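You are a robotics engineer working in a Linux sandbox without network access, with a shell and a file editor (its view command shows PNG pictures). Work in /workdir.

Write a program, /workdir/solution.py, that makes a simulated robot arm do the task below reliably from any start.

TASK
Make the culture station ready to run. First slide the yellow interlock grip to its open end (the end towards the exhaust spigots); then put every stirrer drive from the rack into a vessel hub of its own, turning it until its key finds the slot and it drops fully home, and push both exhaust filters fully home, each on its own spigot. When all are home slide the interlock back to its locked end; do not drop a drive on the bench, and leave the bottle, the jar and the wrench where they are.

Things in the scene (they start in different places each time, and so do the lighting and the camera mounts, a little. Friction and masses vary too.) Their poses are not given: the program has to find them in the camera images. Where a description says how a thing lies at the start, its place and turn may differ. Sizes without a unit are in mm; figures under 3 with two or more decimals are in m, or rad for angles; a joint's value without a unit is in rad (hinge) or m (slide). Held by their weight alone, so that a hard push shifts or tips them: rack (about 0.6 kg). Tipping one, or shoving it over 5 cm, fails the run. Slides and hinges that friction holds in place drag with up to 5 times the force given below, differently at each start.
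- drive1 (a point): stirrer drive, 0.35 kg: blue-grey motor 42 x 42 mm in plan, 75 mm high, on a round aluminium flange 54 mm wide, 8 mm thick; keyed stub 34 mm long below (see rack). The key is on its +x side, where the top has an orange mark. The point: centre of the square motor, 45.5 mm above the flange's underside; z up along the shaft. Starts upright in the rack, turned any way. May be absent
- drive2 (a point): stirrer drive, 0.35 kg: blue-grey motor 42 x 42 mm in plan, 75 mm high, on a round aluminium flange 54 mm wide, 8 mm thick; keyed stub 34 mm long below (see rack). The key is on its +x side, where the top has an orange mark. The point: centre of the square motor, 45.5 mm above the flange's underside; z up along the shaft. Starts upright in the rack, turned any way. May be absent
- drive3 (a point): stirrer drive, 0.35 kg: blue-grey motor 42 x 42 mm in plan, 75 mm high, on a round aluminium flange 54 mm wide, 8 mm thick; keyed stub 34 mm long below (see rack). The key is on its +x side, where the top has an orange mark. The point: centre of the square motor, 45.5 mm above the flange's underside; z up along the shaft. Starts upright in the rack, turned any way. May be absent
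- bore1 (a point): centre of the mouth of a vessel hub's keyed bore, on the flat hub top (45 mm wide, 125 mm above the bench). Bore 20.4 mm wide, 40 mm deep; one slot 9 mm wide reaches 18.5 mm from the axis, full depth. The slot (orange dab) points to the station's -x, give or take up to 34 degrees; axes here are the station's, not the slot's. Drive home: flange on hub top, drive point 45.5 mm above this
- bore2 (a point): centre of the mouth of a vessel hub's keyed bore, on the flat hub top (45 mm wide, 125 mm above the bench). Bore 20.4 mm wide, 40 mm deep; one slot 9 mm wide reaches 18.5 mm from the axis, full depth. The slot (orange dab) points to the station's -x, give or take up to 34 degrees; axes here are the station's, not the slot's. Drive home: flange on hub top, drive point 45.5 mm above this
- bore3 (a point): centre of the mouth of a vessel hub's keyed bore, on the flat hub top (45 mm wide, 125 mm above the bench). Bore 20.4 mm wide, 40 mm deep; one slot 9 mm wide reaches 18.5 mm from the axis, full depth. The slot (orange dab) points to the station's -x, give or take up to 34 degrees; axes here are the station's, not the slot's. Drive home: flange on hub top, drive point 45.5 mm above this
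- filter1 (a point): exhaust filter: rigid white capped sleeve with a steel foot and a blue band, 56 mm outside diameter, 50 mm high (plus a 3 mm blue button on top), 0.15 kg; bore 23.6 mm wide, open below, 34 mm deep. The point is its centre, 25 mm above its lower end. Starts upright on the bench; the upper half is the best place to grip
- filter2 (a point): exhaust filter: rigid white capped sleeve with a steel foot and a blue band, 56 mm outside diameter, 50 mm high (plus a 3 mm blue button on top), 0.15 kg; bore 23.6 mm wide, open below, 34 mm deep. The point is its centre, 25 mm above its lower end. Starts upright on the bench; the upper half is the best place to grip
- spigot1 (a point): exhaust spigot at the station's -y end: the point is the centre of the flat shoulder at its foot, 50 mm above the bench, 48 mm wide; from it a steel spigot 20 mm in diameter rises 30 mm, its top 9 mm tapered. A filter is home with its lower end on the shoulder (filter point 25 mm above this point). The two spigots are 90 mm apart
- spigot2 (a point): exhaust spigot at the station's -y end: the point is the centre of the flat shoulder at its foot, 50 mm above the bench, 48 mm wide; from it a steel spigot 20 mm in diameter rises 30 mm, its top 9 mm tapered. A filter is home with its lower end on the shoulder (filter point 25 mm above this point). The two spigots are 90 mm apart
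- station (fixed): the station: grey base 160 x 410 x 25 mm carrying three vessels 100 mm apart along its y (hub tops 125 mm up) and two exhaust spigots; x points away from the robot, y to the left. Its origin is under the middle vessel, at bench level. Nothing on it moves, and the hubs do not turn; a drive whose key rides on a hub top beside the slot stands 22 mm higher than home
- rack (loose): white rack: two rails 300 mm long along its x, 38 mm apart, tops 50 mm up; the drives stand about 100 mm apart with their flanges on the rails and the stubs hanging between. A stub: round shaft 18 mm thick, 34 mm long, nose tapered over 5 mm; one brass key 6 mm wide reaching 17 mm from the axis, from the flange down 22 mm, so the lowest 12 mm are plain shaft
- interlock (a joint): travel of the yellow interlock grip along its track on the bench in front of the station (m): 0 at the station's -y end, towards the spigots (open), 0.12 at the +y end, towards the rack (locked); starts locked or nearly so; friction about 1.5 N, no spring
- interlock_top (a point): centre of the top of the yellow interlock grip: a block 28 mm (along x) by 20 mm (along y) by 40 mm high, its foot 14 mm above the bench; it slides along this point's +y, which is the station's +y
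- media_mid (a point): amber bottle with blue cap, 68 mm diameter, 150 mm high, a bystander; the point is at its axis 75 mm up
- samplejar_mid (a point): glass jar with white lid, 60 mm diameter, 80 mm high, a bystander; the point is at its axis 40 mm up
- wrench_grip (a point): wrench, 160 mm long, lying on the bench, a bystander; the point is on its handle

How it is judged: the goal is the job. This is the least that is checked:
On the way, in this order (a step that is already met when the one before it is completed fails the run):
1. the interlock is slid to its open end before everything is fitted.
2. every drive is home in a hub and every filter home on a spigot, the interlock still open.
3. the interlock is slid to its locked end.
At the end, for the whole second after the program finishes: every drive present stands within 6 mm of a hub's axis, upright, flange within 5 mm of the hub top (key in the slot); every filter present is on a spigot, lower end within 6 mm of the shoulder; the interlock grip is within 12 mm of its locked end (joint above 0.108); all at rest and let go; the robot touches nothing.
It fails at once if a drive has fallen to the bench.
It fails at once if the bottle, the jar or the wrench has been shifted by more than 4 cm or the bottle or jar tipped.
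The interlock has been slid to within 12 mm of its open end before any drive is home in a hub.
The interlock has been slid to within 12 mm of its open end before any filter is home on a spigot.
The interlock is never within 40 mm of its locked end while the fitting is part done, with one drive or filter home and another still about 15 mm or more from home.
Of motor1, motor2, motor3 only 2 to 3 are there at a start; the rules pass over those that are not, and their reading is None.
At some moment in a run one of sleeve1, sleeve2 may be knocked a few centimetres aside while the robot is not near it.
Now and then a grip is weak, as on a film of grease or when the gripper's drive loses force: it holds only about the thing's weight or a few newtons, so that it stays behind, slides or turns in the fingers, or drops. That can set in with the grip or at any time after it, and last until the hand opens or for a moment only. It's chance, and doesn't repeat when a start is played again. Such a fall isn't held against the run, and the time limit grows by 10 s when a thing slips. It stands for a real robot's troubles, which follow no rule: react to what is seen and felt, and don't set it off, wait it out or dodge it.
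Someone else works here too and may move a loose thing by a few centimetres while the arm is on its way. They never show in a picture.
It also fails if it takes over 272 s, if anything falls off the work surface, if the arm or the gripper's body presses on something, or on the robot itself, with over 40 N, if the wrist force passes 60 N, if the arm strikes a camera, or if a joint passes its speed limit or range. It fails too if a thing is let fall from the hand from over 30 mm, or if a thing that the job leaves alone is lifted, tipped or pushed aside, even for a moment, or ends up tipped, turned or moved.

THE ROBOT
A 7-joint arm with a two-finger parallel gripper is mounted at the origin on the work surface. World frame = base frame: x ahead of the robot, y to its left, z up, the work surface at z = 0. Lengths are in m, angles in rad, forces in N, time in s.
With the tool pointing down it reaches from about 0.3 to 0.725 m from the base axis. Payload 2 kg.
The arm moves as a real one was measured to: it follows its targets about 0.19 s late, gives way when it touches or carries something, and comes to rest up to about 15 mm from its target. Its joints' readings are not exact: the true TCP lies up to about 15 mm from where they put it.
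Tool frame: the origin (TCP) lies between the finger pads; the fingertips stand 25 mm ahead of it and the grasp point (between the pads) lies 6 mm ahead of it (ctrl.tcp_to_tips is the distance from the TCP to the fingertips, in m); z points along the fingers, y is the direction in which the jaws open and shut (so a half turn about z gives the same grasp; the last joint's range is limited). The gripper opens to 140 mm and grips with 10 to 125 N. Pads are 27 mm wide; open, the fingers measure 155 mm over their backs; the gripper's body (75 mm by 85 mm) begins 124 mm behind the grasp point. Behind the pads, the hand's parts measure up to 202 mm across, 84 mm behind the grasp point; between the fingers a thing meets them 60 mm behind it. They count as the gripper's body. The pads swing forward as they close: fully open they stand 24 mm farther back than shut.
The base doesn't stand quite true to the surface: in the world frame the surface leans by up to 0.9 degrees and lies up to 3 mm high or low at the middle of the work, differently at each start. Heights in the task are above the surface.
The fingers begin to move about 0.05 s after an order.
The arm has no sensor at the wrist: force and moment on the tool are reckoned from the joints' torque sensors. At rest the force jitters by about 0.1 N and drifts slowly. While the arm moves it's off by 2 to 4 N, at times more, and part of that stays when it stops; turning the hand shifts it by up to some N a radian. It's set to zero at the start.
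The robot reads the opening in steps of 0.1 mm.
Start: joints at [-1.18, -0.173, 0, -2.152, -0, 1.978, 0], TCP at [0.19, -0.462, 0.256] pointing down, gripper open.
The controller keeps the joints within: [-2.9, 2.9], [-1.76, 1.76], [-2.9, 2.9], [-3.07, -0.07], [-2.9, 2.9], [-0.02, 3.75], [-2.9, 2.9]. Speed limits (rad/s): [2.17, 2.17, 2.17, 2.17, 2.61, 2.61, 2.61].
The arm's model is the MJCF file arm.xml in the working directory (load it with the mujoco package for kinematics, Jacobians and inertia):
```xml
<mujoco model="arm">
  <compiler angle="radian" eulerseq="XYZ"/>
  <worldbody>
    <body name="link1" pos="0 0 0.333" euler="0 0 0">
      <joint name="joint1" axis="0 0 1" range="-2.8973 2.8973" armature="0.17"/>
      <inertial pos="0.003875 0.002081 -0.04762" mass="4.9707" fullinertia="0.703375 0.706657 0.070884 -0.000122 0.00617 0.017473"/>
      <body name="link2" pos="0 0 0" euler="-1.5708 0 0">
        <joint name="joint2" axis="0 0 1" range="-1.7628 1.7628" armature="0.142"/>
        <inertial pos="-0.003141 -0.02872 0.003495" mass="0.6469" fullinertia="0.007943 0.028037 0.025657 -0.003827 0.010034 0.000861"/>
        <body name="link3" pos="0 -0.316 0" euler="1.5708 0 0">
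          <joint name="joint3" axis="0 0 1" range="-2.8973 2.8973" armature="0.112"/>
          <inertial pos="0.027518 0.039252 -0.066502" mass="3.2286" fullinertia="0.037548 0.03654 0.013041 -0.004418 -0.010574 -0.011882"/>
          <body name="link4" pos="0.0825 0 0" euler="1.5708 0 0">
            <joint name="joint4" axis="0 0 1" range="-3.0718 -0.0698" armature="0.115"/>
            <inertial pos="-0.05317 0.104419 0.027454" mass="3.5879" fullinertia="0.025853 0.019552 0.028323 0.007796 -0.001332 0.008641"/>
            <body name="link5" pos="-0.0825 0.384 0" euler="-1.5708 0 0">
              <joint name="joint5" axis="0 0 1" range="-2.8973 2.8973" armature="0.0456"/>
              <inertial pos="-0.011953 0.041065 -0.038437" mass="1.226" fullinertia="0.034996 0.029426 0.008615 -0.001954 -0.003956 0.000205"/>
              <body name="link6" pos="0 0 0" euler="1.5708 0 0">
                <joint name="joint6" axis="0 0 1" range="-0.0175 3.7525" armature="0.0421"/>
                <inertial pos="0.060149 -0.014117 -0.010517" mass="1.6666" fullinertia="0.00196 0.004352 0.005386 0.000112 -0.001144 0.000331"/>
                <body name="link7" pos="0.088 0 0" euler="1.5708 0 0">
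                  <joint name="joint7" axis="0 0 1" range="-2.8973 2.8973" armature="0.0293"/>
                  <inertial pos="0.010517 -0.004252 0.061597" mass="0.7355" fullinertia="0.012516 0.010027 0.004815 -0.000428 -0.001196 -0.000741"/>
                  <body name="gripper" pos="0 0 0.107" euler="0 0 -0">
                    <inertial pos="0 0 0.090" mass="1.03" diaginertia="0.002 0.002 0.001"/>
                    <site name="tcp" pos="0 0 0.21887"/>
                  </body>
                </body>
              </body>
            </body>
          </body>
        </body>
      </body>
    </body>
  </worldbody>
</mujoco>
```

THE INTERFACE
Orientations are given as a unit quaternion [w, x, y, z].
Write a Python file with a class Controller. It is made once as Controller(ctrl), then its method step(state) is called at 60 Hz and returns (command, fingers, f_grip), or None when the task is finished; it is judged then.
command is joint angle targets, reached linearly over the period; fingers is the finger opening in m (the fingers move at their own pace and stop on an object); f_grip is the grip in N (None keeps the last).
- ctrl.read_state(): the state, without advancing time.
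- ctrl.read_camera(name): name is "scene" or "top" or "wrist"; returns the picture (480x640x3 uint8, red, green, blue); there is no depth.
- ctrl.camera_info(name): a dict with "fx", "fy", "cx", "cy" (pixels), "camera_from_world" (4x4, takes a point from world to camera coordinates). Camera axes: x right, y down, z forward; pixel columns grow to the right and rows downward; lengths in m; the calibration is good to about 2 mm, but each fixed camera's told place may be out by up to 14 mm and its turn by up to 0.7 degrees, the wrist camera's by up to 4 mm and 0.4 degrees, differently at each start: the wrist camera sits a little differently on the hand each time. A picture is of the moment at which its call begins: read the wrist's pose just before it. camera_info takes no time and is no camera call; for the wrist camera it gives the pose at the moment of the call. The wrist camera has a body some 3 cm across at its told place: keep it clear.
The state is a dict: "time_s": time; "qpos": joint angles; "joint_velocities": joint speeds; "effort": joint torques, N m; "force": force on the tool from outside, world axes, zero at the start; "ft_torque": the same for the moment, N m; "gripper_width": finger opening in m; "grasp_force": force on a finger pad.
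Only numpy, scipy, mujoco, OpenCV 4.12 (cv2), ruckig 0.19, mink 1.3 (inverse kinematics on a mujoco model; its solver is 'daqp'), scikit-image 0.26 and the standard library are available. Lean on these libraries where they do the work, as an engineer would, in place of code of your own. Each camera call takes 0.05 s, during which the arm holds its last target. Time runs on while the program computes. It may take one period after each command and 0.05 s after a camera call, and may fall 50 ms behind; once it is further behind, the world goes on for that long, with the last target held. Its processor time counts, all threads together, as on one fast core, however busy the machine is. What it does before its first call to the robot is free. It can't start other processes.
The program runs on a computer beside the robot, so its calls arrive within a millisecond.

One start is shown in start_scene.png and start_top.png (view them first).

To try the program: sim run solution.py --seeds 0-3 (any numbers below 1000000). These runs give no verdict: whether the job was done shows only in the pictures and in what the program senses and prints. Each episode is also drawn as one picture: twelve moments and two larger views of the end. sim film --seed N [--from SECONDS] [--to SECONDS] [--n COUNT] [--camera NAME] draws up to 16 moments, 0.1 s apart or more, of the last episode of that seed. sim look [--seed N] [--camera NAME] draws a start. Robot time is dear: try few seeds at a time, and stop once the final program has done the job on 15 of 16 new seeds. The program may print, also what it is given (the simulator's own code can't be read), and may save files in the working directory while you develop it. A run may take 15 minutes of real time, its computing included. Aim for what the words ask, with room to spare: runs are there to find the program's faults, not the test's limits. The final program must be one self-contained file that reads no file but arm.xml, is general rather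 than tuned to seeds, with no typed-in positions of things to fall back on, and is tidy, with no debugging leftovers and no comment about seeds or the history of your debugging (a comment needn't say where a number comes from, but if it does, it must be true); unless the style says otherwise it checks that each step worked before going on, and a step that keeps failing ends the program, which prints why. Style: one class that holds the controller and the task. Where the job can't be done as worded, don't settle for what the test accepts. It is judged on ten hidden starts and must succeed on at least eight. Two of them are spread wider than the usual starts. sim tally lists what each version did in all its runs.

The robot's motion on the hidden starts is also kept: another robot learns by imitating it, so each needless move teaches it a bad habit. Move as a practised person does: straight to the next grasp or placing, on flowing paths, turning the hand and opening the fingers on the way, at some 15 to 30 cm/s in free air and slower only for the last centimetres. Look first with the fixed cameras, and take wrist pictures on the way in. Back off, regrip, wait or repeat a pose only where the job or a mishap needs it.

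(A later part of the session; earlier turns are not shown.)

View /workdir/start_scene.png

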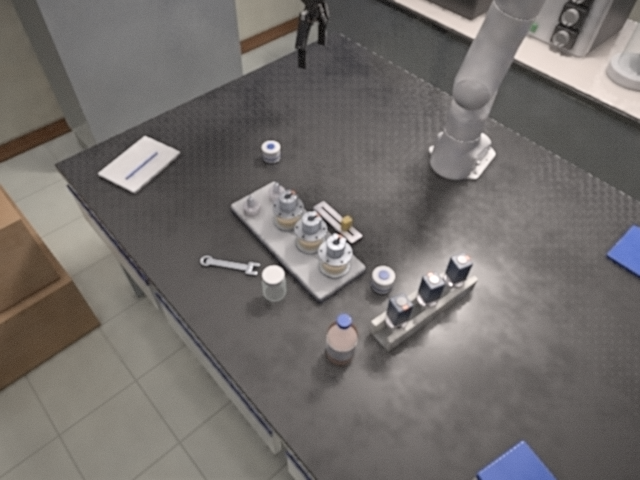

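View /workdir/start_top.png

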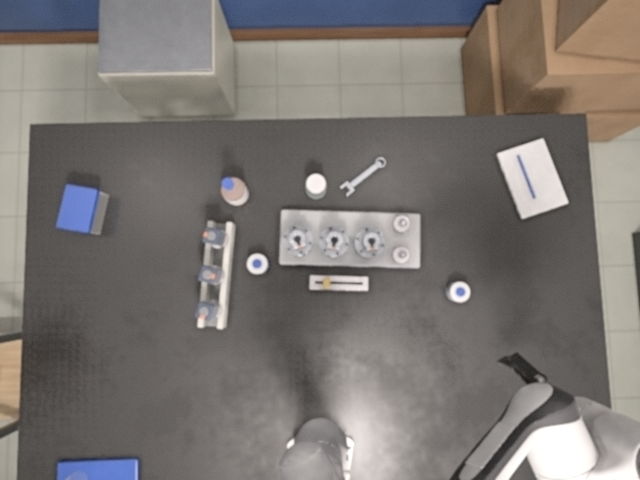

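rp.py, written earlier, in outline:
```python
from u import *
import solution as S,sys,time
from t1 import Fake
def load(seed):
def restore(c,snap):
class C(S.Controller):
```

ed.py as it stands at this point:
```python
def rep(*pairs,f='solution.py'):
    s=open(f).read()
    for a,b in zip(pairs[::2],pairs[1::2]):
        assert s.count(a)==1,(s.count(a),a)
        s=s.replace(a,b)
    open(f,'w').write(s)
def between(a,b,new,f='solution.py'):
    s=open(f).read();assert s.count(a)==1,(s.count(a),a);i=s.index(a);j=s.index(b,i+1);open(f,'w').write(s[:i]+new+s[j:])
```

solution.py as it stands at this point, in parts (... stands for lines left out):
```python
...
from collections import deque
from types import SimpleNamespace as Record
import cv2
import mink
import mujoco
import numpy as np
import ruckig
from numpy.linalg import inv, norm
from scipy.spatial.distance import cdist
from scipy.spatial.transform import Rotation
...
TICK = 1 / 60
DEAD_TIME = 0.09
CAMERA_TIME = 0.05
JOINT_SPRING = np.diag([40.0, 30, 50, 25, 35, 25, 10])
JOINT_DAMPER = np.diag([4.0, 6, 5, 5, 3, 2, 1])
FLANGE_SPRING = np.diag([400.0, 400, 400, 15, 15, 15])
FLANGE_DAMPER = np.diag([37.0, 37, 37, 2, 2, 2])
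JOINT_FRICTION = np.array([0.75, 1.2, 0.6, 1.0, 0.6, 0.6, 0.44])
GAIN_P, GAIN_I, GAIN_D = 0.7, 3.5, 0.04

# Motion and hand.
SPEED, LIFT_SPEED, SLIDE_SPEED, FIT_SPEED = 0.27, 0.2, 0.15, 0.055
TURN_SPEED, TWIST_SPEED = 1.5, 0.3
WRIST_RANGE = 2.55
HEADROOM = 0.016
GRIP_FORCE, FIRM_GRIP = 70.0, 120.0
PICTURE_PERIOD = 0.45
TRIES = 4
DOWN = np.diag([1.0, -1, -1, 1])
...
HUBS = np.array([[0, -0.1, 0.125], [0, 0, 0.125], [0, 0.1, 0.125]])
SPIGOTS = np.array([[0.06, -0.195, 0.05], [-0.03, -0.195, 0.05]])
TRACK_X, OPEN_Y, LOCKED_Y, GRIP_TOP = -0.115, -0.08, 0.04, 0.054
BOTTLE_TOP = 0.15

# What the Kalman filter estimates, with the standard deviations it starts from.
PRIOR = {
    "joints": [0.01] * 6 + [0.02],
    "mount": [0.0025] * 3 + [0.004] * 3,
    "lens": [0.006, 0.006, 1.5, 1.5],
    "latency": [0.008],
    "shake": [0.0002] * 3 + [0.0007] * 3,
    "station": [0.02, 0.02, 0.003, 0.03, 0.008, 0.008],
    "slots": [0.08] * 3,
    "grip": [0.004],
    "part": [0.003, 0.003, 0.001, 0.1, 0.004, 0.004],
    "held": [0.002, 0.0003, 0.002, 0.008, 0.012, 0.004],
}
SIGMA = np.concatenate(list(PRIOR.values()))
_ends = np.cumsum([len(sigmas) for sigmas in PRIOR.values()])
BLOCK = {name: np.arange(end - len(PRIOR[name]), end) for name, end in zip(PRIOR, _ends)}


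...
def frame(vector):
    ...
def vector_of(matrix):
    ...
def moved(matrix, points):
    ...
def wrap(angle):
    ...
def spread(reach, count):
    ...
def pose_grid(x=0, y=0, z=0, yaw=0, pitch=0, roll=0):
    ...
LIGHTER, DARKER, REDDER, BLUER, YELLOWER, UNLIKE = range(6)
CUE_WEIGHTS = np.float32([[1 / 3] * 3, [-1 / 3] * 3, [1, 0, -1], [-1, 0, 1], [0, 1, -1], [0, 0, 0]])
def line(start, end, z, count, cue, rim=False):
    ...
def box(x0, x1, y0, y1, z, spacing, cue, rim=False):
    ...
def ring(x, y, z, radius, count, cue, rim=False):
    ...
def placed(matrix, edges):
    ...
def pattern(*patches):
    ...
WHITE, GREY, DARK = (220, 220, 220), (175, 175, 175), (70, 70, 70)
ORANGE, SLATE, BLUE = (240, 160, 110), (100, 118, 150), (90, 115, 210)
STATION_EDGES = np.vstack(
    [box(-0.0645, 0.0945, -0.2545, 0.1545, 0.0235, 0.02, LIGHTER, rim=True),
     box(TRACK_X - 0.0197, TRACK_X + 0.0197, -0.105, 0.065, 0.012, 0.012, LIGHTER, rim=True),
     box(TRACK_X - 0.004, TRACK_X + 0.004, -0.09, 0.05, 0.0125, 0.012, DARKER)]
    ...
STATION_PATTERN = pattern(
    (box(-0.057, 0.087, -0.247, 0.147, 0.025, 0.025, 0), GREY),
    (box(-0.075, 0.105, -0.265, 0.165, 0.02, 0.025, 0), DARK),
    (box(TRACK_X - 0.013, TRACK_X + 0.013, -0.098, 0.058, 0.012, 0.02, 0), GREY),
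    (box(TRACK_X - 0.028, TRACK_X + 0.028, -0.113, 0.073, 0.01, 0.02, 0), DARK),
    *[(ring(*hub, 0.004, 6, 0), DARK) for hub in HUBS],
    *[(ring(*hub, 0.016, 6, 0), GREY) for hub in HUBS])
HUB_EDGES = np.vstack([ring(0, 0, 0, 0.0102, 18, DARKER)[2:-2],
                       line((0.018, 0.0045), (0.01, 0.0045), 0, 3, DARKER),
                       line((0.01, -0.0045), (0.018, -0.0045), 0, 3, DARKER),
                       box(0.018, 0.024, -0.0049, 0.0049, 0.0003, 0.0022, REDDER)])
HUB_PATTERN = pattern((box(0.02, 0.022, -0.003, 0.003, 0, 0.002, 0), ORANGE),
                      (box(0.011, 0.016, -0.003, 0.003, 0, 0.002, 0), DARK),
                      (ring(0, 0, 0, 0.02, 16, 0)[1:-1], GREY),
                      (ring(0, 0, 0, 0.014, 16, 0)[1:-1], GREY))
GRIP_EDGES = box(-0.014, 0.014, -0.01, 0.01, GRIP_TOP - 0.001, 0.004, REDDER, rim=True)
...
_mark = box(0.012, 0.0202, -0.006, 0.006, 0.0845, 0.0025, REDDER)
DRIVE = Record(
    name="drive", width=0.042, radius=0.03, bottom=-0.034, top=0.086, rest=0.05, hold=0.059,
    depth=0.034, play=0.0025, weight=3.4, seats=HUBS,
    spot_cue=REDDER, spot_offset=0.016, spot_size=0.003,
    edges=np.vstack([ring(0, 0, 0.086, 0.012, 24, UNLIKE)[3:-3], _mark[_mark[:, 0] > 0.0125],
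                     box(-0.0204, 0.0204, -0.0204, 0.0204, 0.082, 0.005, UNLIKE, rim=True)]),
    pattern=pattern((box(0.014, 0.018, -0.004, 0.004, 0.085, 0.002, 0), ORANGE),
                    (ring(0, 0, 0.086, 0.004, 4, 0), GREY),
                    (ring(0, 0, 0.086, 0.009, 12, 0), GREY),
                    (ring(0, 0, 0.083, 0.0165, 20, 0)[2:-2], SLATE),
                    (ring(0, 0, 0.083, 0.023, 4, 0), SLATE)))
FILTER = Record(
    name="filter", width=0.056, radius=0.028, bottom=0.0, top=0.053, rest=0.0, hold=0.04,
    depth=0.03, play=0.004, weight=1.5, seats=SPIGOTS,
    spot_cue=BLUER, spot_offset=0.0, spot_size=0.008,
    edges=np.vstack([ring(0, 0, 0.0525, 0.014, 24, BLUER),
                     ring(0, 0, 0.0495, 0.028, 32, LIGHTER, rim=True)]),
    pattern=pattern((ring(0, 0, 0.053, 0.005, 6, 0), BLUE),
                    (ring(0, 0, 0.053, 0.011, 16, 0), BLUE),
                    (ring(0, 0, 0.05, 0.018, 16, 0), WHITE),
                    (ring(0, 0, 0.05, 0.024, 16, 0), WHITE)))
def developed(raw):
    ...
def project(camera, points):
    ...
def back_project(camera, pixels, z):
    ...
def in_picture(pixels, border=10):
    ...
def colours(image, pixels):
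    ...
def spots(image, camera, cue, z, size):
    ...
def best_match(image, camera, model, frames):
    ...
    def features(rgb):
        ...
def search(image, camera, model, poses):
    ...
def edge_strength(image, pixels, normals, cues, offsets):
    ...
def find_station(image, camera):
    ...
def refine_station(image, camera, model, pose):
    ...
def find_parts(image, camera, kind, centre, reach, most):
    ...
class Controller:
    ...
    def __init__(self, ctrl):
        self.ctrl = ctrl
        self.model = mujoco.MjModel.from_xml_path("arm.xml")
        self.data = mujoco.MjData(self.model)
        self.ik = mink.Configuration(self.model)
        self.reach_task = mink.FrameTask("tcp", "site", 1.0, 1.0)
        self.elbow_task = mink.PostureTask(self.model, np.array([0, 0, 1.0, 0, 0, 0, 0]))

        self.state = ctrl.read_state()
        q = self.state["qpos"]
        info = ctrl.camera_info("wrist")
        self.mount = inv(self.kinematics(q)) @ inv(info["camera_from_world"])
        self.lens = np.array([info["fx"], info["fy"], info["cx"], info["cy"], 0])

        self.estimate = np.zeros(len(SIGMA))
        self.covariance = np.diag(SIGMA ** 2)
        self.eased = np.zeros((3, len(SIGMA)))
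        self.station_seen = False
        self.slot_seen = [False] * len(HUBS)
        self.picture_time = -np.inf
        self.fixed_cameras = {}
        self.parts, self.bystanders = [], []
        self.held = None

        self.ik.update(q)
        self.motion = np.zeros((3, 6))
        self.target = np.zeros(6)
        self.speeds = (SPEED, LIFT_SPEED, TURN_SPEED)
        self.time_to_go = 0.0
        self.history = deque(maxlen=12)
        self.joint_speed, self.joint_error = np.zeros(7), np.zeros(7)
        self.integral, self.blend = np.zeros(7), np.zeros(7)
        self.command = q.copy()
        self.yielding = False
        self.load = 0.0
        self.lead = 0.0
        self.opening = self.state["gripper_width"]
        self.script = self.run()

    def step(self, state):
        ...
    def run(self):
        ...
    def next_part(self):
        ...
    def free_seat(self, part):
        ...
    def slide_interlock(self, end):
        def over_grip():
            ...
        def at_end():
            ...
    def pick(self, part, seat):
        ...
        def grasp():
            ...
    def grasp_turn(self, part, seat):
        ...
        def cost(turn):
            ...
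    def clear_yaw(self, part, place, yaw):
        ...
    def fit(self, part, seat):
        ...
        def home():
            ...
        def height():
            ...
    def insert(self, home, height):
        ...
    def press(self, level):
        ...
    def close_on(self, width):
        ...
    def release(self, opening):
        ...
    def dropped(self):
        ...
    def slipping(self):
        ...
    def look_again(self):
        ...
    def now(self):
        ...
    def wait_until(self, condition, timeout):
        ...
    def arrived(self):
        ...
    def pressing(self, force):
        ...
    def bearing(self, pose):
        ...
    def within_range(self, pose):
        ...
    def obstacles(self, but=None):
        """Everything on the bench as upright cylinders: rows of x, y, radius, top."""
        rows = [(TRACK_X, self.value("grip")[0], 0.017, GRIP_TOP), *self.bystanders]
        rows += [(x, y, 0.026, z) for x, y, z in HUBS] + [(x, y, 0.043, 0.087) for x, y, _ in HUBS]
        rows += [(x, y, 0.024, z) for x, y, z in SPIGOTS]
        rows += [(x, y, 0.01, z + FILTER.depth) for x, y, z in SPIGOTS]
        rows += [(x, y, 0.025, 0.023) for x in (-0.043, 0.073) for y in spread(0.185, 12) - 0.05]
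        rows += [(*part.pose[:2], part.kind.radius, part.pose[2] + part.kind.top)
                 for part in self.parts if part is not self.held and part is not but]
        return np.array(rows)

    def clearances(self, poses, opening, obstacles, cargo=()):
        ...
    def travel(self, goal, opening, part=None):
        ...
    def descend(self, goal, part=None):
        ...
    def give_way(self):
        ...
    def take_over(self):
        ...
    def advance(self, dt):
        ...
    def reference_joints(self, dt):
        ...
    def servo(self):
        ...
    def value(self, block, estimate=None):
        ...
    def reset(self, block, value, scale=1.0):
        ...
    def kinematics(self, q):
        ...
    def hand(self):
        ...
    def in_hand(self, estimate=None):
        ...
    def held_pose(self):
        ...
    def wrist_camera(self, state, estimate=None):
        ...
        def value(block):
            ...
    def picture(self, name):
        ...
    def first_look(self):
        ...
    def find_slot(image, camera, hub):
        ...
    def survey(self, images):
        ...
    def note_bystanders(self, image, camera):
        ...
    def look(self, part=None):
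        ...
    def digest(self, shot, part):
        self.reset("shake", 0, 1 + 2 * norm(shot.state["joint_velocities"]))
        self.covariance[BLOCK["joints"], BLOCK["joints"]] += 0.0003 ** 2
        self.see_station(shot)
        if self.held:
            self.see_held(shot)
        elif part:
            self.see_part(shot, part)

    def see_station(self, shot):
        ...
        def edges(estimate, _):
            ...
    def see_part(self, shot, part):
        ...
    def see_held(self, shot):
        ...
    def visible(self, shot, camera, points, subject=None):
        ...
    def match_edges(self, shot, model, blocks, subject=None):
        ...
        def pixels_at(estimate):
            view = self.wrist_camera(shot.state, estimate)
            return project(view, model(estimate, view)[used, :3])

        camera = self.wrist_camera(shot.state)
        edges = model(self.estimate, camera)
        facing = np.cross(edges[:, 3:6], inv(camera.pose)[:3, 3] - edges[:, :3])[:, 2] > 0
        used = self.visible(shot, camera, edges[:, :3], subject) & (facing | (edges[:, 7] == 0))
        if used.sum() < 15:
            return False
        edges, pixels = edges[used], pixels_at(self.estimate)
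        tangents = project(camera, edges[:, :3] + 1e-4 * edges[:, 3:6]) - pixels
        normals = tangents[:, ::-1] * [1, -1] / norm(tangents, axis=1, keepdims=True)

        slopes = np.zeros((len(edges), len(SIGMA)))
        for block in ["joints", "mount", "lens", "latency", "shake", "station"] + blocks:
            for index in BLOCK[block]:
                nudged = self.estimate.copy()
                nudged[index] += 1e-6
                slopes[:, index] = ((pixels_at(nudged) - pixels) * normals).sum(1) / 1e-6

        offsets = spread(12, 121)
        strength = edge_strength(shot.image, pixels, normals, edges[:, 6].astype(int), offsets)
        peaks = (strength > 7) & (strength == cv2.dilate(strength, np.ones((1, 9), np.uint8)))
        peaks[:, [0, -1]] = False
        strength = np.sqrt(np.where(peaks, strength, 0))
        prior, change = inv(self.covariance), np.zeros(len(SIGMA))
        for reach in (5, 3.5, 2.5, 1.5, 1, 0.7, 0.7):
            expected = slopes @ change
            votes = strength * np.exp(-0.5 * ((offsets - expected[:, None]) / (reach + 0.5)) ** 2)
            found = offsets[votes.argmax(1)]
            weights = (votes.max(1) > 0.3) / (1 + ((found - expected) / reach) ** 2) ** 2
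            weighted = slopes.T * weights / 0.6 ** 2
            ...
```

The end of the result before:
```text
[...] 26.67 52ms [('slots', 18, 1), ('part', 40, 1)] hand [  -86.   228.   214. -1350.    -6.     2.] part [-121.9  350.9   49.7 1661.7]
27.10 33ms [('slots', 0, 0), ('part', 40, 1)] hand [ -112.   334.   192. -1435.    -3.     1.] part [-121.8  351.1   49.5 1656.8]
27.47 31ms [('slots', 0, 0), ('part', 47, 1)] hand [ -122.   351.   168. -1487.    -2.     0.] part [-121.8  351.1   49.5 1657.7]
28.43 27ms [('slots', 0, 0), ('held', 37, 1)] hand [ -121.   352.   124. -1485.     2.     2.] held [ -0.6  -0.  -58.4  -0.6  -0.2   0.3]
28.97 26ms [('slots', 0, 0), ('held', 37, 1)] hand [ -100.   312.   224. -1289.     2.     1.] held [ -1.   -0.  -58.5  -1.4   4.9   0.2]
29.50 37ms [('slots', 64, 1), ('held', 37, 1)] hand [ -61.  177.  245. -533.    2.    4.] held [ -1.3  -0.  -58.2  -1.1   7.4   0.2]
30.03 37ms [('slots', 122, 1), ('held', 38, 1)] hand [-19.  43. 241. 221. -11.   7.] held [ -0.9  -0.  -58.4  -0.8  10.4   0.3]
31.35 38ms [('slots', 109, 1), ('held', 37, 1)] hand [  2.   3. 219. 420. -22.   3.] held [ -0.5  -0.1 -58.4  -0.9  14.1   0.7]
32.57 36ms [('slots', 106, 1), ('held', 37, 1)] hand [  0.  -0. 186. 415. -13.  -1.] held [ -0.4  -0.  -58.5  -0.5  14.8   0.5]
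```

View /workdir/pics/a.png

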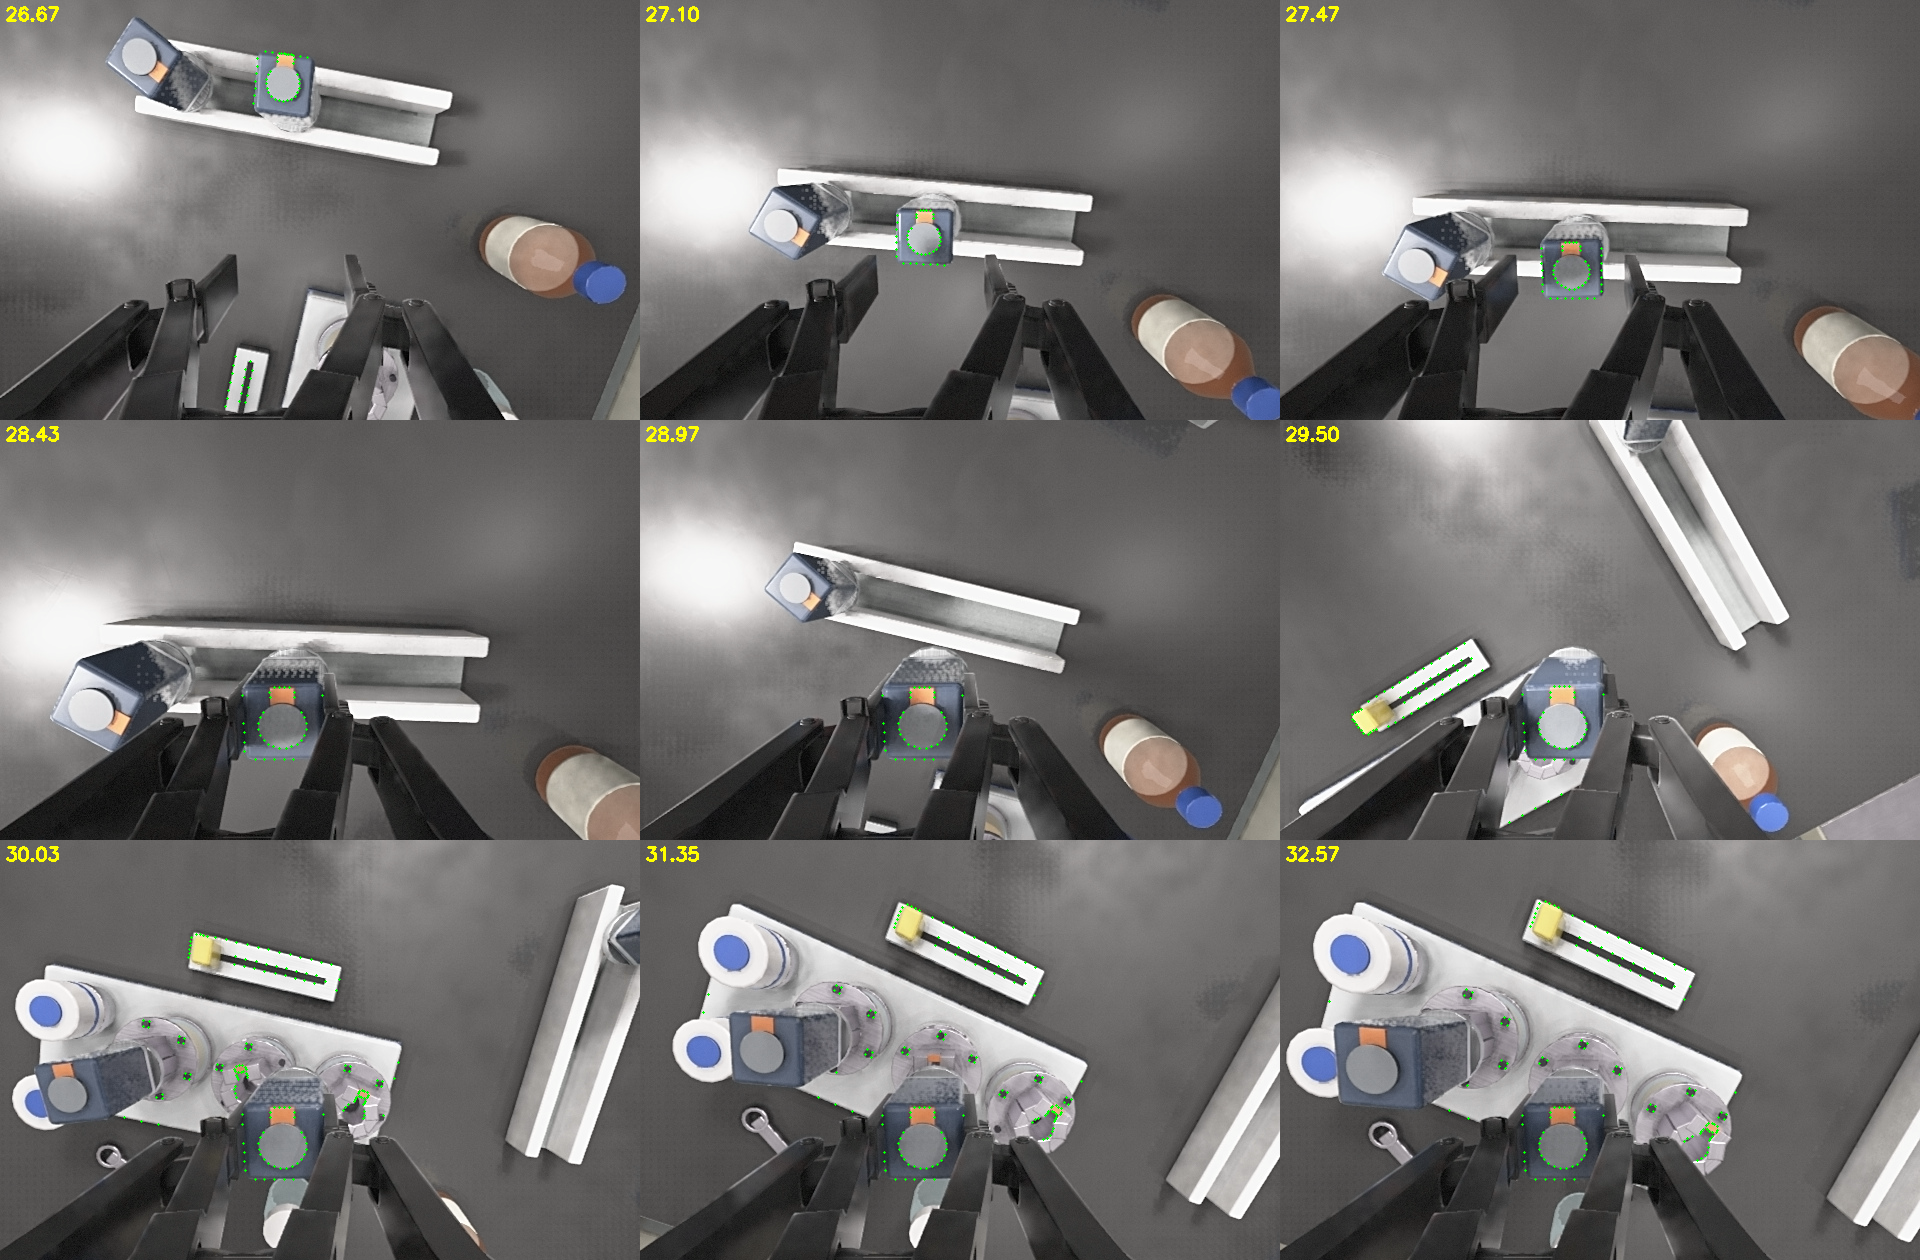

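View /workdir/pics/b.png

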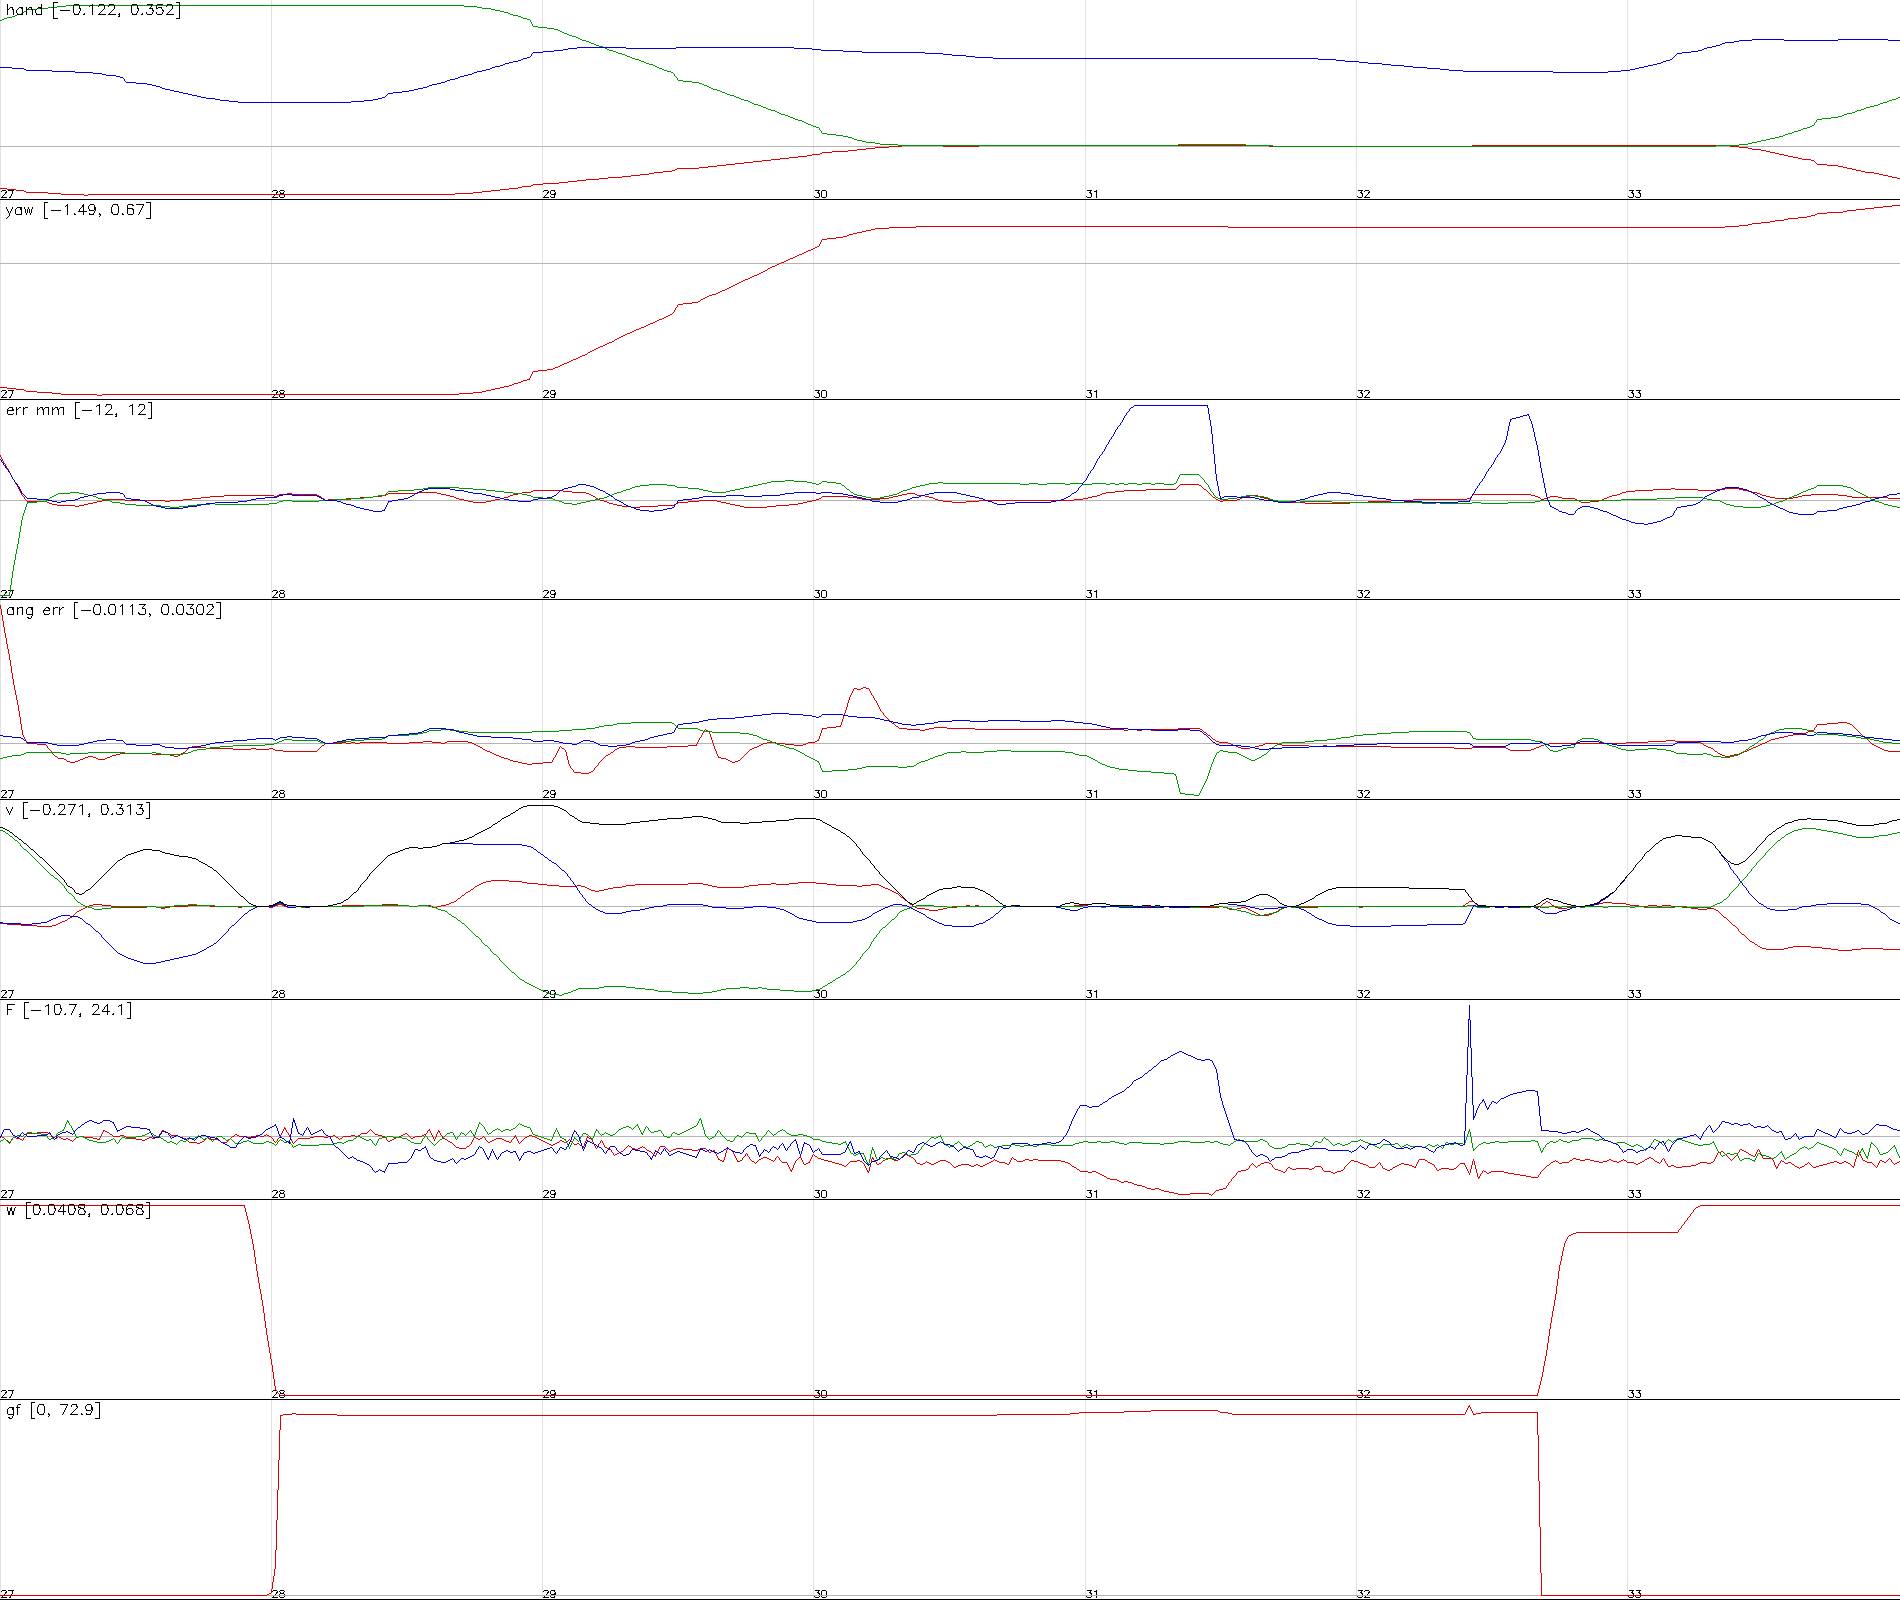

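```bash
cd /workdir; export OMP_NUM_THREADS=1 OPENBLAS_NUM_THREADS=1; cat > seq.py <<'E'
# sequential replay; metric: where the estimate held BEFORE the insertion puts the seated part (truth: on the seat)
from rp import *
import types,multiprocessing as mp
def run(a):
    sd,reps=a;src=open('solution.py').read()
    for x,y in reps: assert x in src,x;src=src.replace(x,y)
    M=types.ModuleType('M');exec(src,vars(M));c=M.Controller(Fake(pickle.load(open('d/s0.pkl','rb'))));L,P,F,msg=load(sd);out=[];was=False;own={}
    T=np.array([l[0]['time_s'] for l in L]);ins=[m[0] for m in msg if m[1][0]=='insert'];lg=None
    for i,(st,raw,snap,est,res) in enumerate(P):
        D=pickle.loads(snap);c.mount=D['mount'];c.bystanders=D['bystanders'];c.parts=[];c.held=tgt=None
        if i==0:
            for b in('station','slots','grip'):c.reset(b,D['estimate'][S.BLOCK[b]])
        g=D['estimate'][S.BLOCK['grip']]
        if abs(g-c.value('grip'))>.03:c.reset('grip',g)
        for p in D['parts']:
            r=M.Record(**dict(dict(fallen=False),**p));r.kind=getattr(M,p['kind'].upper());c.parts.append(r)
            if p['held']:c.held=r
            if p['tgt']:tgt=r
        if c.held and not was:
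            k=np.searchsorted(T,st['time_s'])-1
            while not L[k][5]:k-=1
            c.state=L[k][0];h=M.vector_of(np.linalg.inv(M.frame(c.hand()))@M.frame(c.value('part'))@np.linalg.inv(c.held.turn));c.reset('held',h*[1,0,1,0,1,0])
        was=c.held is not None;c.state=st
        isins=c.held and any(0<=t-st['time_s']<.2 for t in ins)
        if isins:
            tip=lambda:M.moved(M.frame(c.held_pose()),np.array([[0,0,c.held.kind.bottom*.7]]))[0]-[0,0,c.held.kind.bottom*.7];p0=tip();seat=min(c.held.kind.seats,key=lambda s:np.linalg.norm(s-p0))
        c.digest(M.Record(state=st,image=M.developed(raw)),tgt)
        if isins and p0[2]-seat[2]<.015:out.append(np.r_[sd,c.held.kind is M.DRIVE,(p0-seat)*1e3,(tip()-seat)*1e3])
    return out,c.value('lens')
def test(name,reps,seeds=(0,1,3,4,5,6,7,8,9,10,11,12),v=False):
    with mp.Pool(4) as p:R=p.map(run,[(s,reps) for s in seeds])
    o=np.array(sum([r[0] for r in R],[]));print(name,'lens',np.mean([r[1] for r in R],0),np.std([r[1] for r in R],0))
    for k in(0,1):a=o[o[:,1]==k,2:];print('   ','FD'[k],a.mean(0).round(1),a.std(0).round(2),abs(a).max(0).round(1))
    if v:print(o.round(1))
E
python - <<'E'
from ed import *
rep('''        self.covariance = np.diag(SIGMA ** 2)
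''','''        self.estimate[BLOCK["joints"]] = JOINT_OFFSETS
        self.covariance = np.diag(SIGMA ** 2)
''','GAIN_P, GAIN_I, GAIN_D =','JOINT_OFFSETS = np.array([-0.007, 0.002, 0.004, -0.003, 0.0215, 0.003, -0.035])\nGAIN_P, GAIN_I, GAIN_D =','[0.01] * 6 + [0.02]','[0.006] * 6 + [0.015]')
from seq import *
test('old',[('= JOINT_OFFSETS','= 0'),('[0.006] * 6 + [0.015]','[0.01] * 6 + [0.02]')])
test('prior',[])
A=[('0.008, 0.012, 0.004]','0.008, 0.002, 0.002]')];test('pitch',A)
B=A+[('[0.006, 0.006, 1.5, 1.5]','[0.004, 0.001, .5, .5]')];test('lens',B)
test('noise',B+[('/ 0.6 ** 2','/ 1.0 ** 2')])
test('proc',B+[('0.0003 ** 2','0.0007 ** 2')])
test('proc0',B+[('0.0003 ** 2','0.0001 ** 2')])
E
python rp.py 6 0 11
```

View /workdir/pics/a.png

```text
old lens [-0.0045 -0.0004 -0.2531  0.993 ] [0.0033 0.0019 0.697  1.4804]
    F [ 1.1 -0.4  1.   1.6 -0.6  0.9] [0.58 0.88 1.68 0.52 1.06 1.47] [2.2 1.9 5.1 2.3 2.3 3.7]
    D [0.5 0.4 0.1 0.6 0.5 0.1] [0.73 0.84 0.93 0.56 0.76 0.87] [1.9 2.5 3.  1.5 2.  2.4]
prior lens [-0.0052 -0.0003  0.0531  0.7216] [0.0037 0.0014 0.6498 0.7625]
    F [ 1.1 -0.5  0.5  1.6 -0.5  0.6] [0.59 0.95 1.15 0.52 1.03 1.01] [2.2 2.2 3.1 2.4 2.2 2.2]
    D [0.6 0.5 0.  0.7 0.6 0.1] [0.58 0.73 0.98 0.47 0.83 0.96] [1.5 2.3 2.6 1.7 3.2 2.1]
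pitch lens [-0.0051 -0.0003  0.0193  0.7419] [0.0036 0.0013 0.7124 0.8061]
    F [ 0.6 -0.5  1.   1.1 -0.4  1.1] [0.56 0.86 1.18 0.57 1.01 1.08] [1.7 1.9 3.7 2.1 2.  2.8]
    D [ 1.   0.6 -0.   1.1  0.7 -0.1] [0.53 0.6  0.88 0.5  0.66 0.85] [2.5 2.1 2.3 2.8 2.4 2. ]
lens lens [-0.0052 -0.0002  0.0471  0.1679] [0.0028 0.0004 0.4253 0.2984]
    F [ 0.4 -0.3  0.8  1.  -0.3  0.8] [0.6  0.85 1.02 0.56 1.04 1.01] [1.7 1.6 3.1 2.1 1.9 2.3]
    D [ 0.9  0.6 -0.2  1.1  0.7 -0.3] [0.54 0.59 0.83 0.5  0.63 0.83] [2.4 2.2 2.5 2.7 2.1 2.1]
noise lens [-0.004  -0.0002 -0.0268  0.1468] [0.0017 0.0003 0.2631 0.1832]
    F [ 0.5 -0.4  0.9  0.9 -0.3  1. ] [0.59 0.94 0.81 0.55 1.06 0.86] [1.6 1.8 2.9 1.9 1.9 3.3]
    D [ 1.   0.6 -0.   1.1  0.7 -0. ] [0.52 0.66 0.76 0.48 0.67 0.75] [2.3 2.  2.5 2.6 1.9 2.3]
proc lens [-0.0056 -0.0001  0.1014 -0.0253] [0.0028 0.0003 0.3713 0.2653]
    F [ 0.6 -0.1  0.4  1.1 -0.3  0.6] [0.62 0.86 1.19 0.56 1.07 1.1 ] [1.9 2.  3.3 2.2 2.  2.5]
    D [ 0.8  0.6 -0.5  1.1  0.7 -0.3] [0.52 0.63 0.81 0.45 0.63 0.81] [2.  2.1 2.1 2.4 2.2 1.8]
proc0 lens [-0.0047 -0.0003  0.0584  0.3338] [0.0028 0.0006 0.4639 0.2917]
    F [ 0.4 -0.5  1.2  0.9 -0.3  1.1] [0.63 0.91 1.17 0.57 1.05 1.08] [1.5 1.9 3.8 1.9 1.9 3.4]
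    D [1.  0.7 0.1 1.  0.8 0. ] [0.55 0.6  0.76 0.5  0.62 0.76] [2.6 2.1 1.7 2.7 2.  1.7]
0.20 18ms [] hand [ -407.  -466.   256. -1153.    -1.     0.] grip [0.0144]
0.73 15ms [] hand [-363. -408.  228. -979.    2.    0.] grip [0.0144]
1.25 13ms [] hand [-297. -288.  197. -716.   -1.   -0.] grip [0.0144]
1.78 39ms [('slots', 46, 1)] hand [-240. -167.  168. -428.   -1.    2.] grip [0.0154]
2.30 27ms [('slots', 34, 1)] hand [-154.  -44.  126. -181.   10.   -5.] grip [0.0158]
2.68 26ms [('slots', 45, 1)] hand [-113.   16.  103.   -3.    5.   -6.] grip [0.0156]
4.72 26ms [('slots', 37, 1)] hand [-114.  -82.   56.   -1.   -7.   -6.] grip [-0.0821]
5.23 36ms [('slots', 55, 1)] hand [-108.  -44.  123. -100.    4.    7.] part [-80.7 228.5   0.    0. ]
5.75 47ms [('slots', 30, 1), ('part', 42, 1)] hand [ -94.   93.  106. -328.   -1.    5.] part [-76.9 234.1   1.3  -0. ]
6.23 39ms [('slots', 0, 0), ('part', 40, 1)] hand [ -84.  216.   96. -532.    3.   -2.] part [-77.4 233.2   2.2  -1.9]
6.60 35ms [('slots', 0, 0), ('part', 44, 1)] hand [ -79.  233.   84. -600.    4.   -3.] part [-77.4 232.9   2.5  -2.8]
7.43 30ms [('slots', 4, 0), ('held', 34, 1)] hand [ -76.  233.   59. -599.   -2.    3.] held [ -0.3  -0.  -39.5  -0.   -8.2  -0.2]
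7.95 43ms [('slots', 28, 1), ('held', 35, 1)] hand [ -66.  179.  155. -654.   -2.   -1.] held [  0.2   0.  -39.9  -0.  -10.3  -0.3]
8.48 42ms [('slots', 115, 1), ('held', 37, 1)] hand [ -59.   35.  191. -735.   -4.   -8.] held [  1.3  -0.  -41.    0.1  -7.4   0.5]
9.02 42ms [('slots', 165, 1), ('held', 36, 1)] hand [ -41. -107.  192. -824.   -1.   -2.] held [  0.3  -0.  -40.4   0.1  -8.3   0.4]
9.30 41ms [('slots', 152, 1), ('held', 35, 1)] hand [ -34. -176.  179. -869.    4.   -2.] held [ -0.1  -0.  -39.7   0.2 -11.1   0.1]
10.82 43ms [('slots', 97, 1), ('held', 35, 1)] hand [ -28. -197.   92. -910.   10.    2.] held [ -1.2   0.1 -39.1   0.1 -13.3  -1.5]
```

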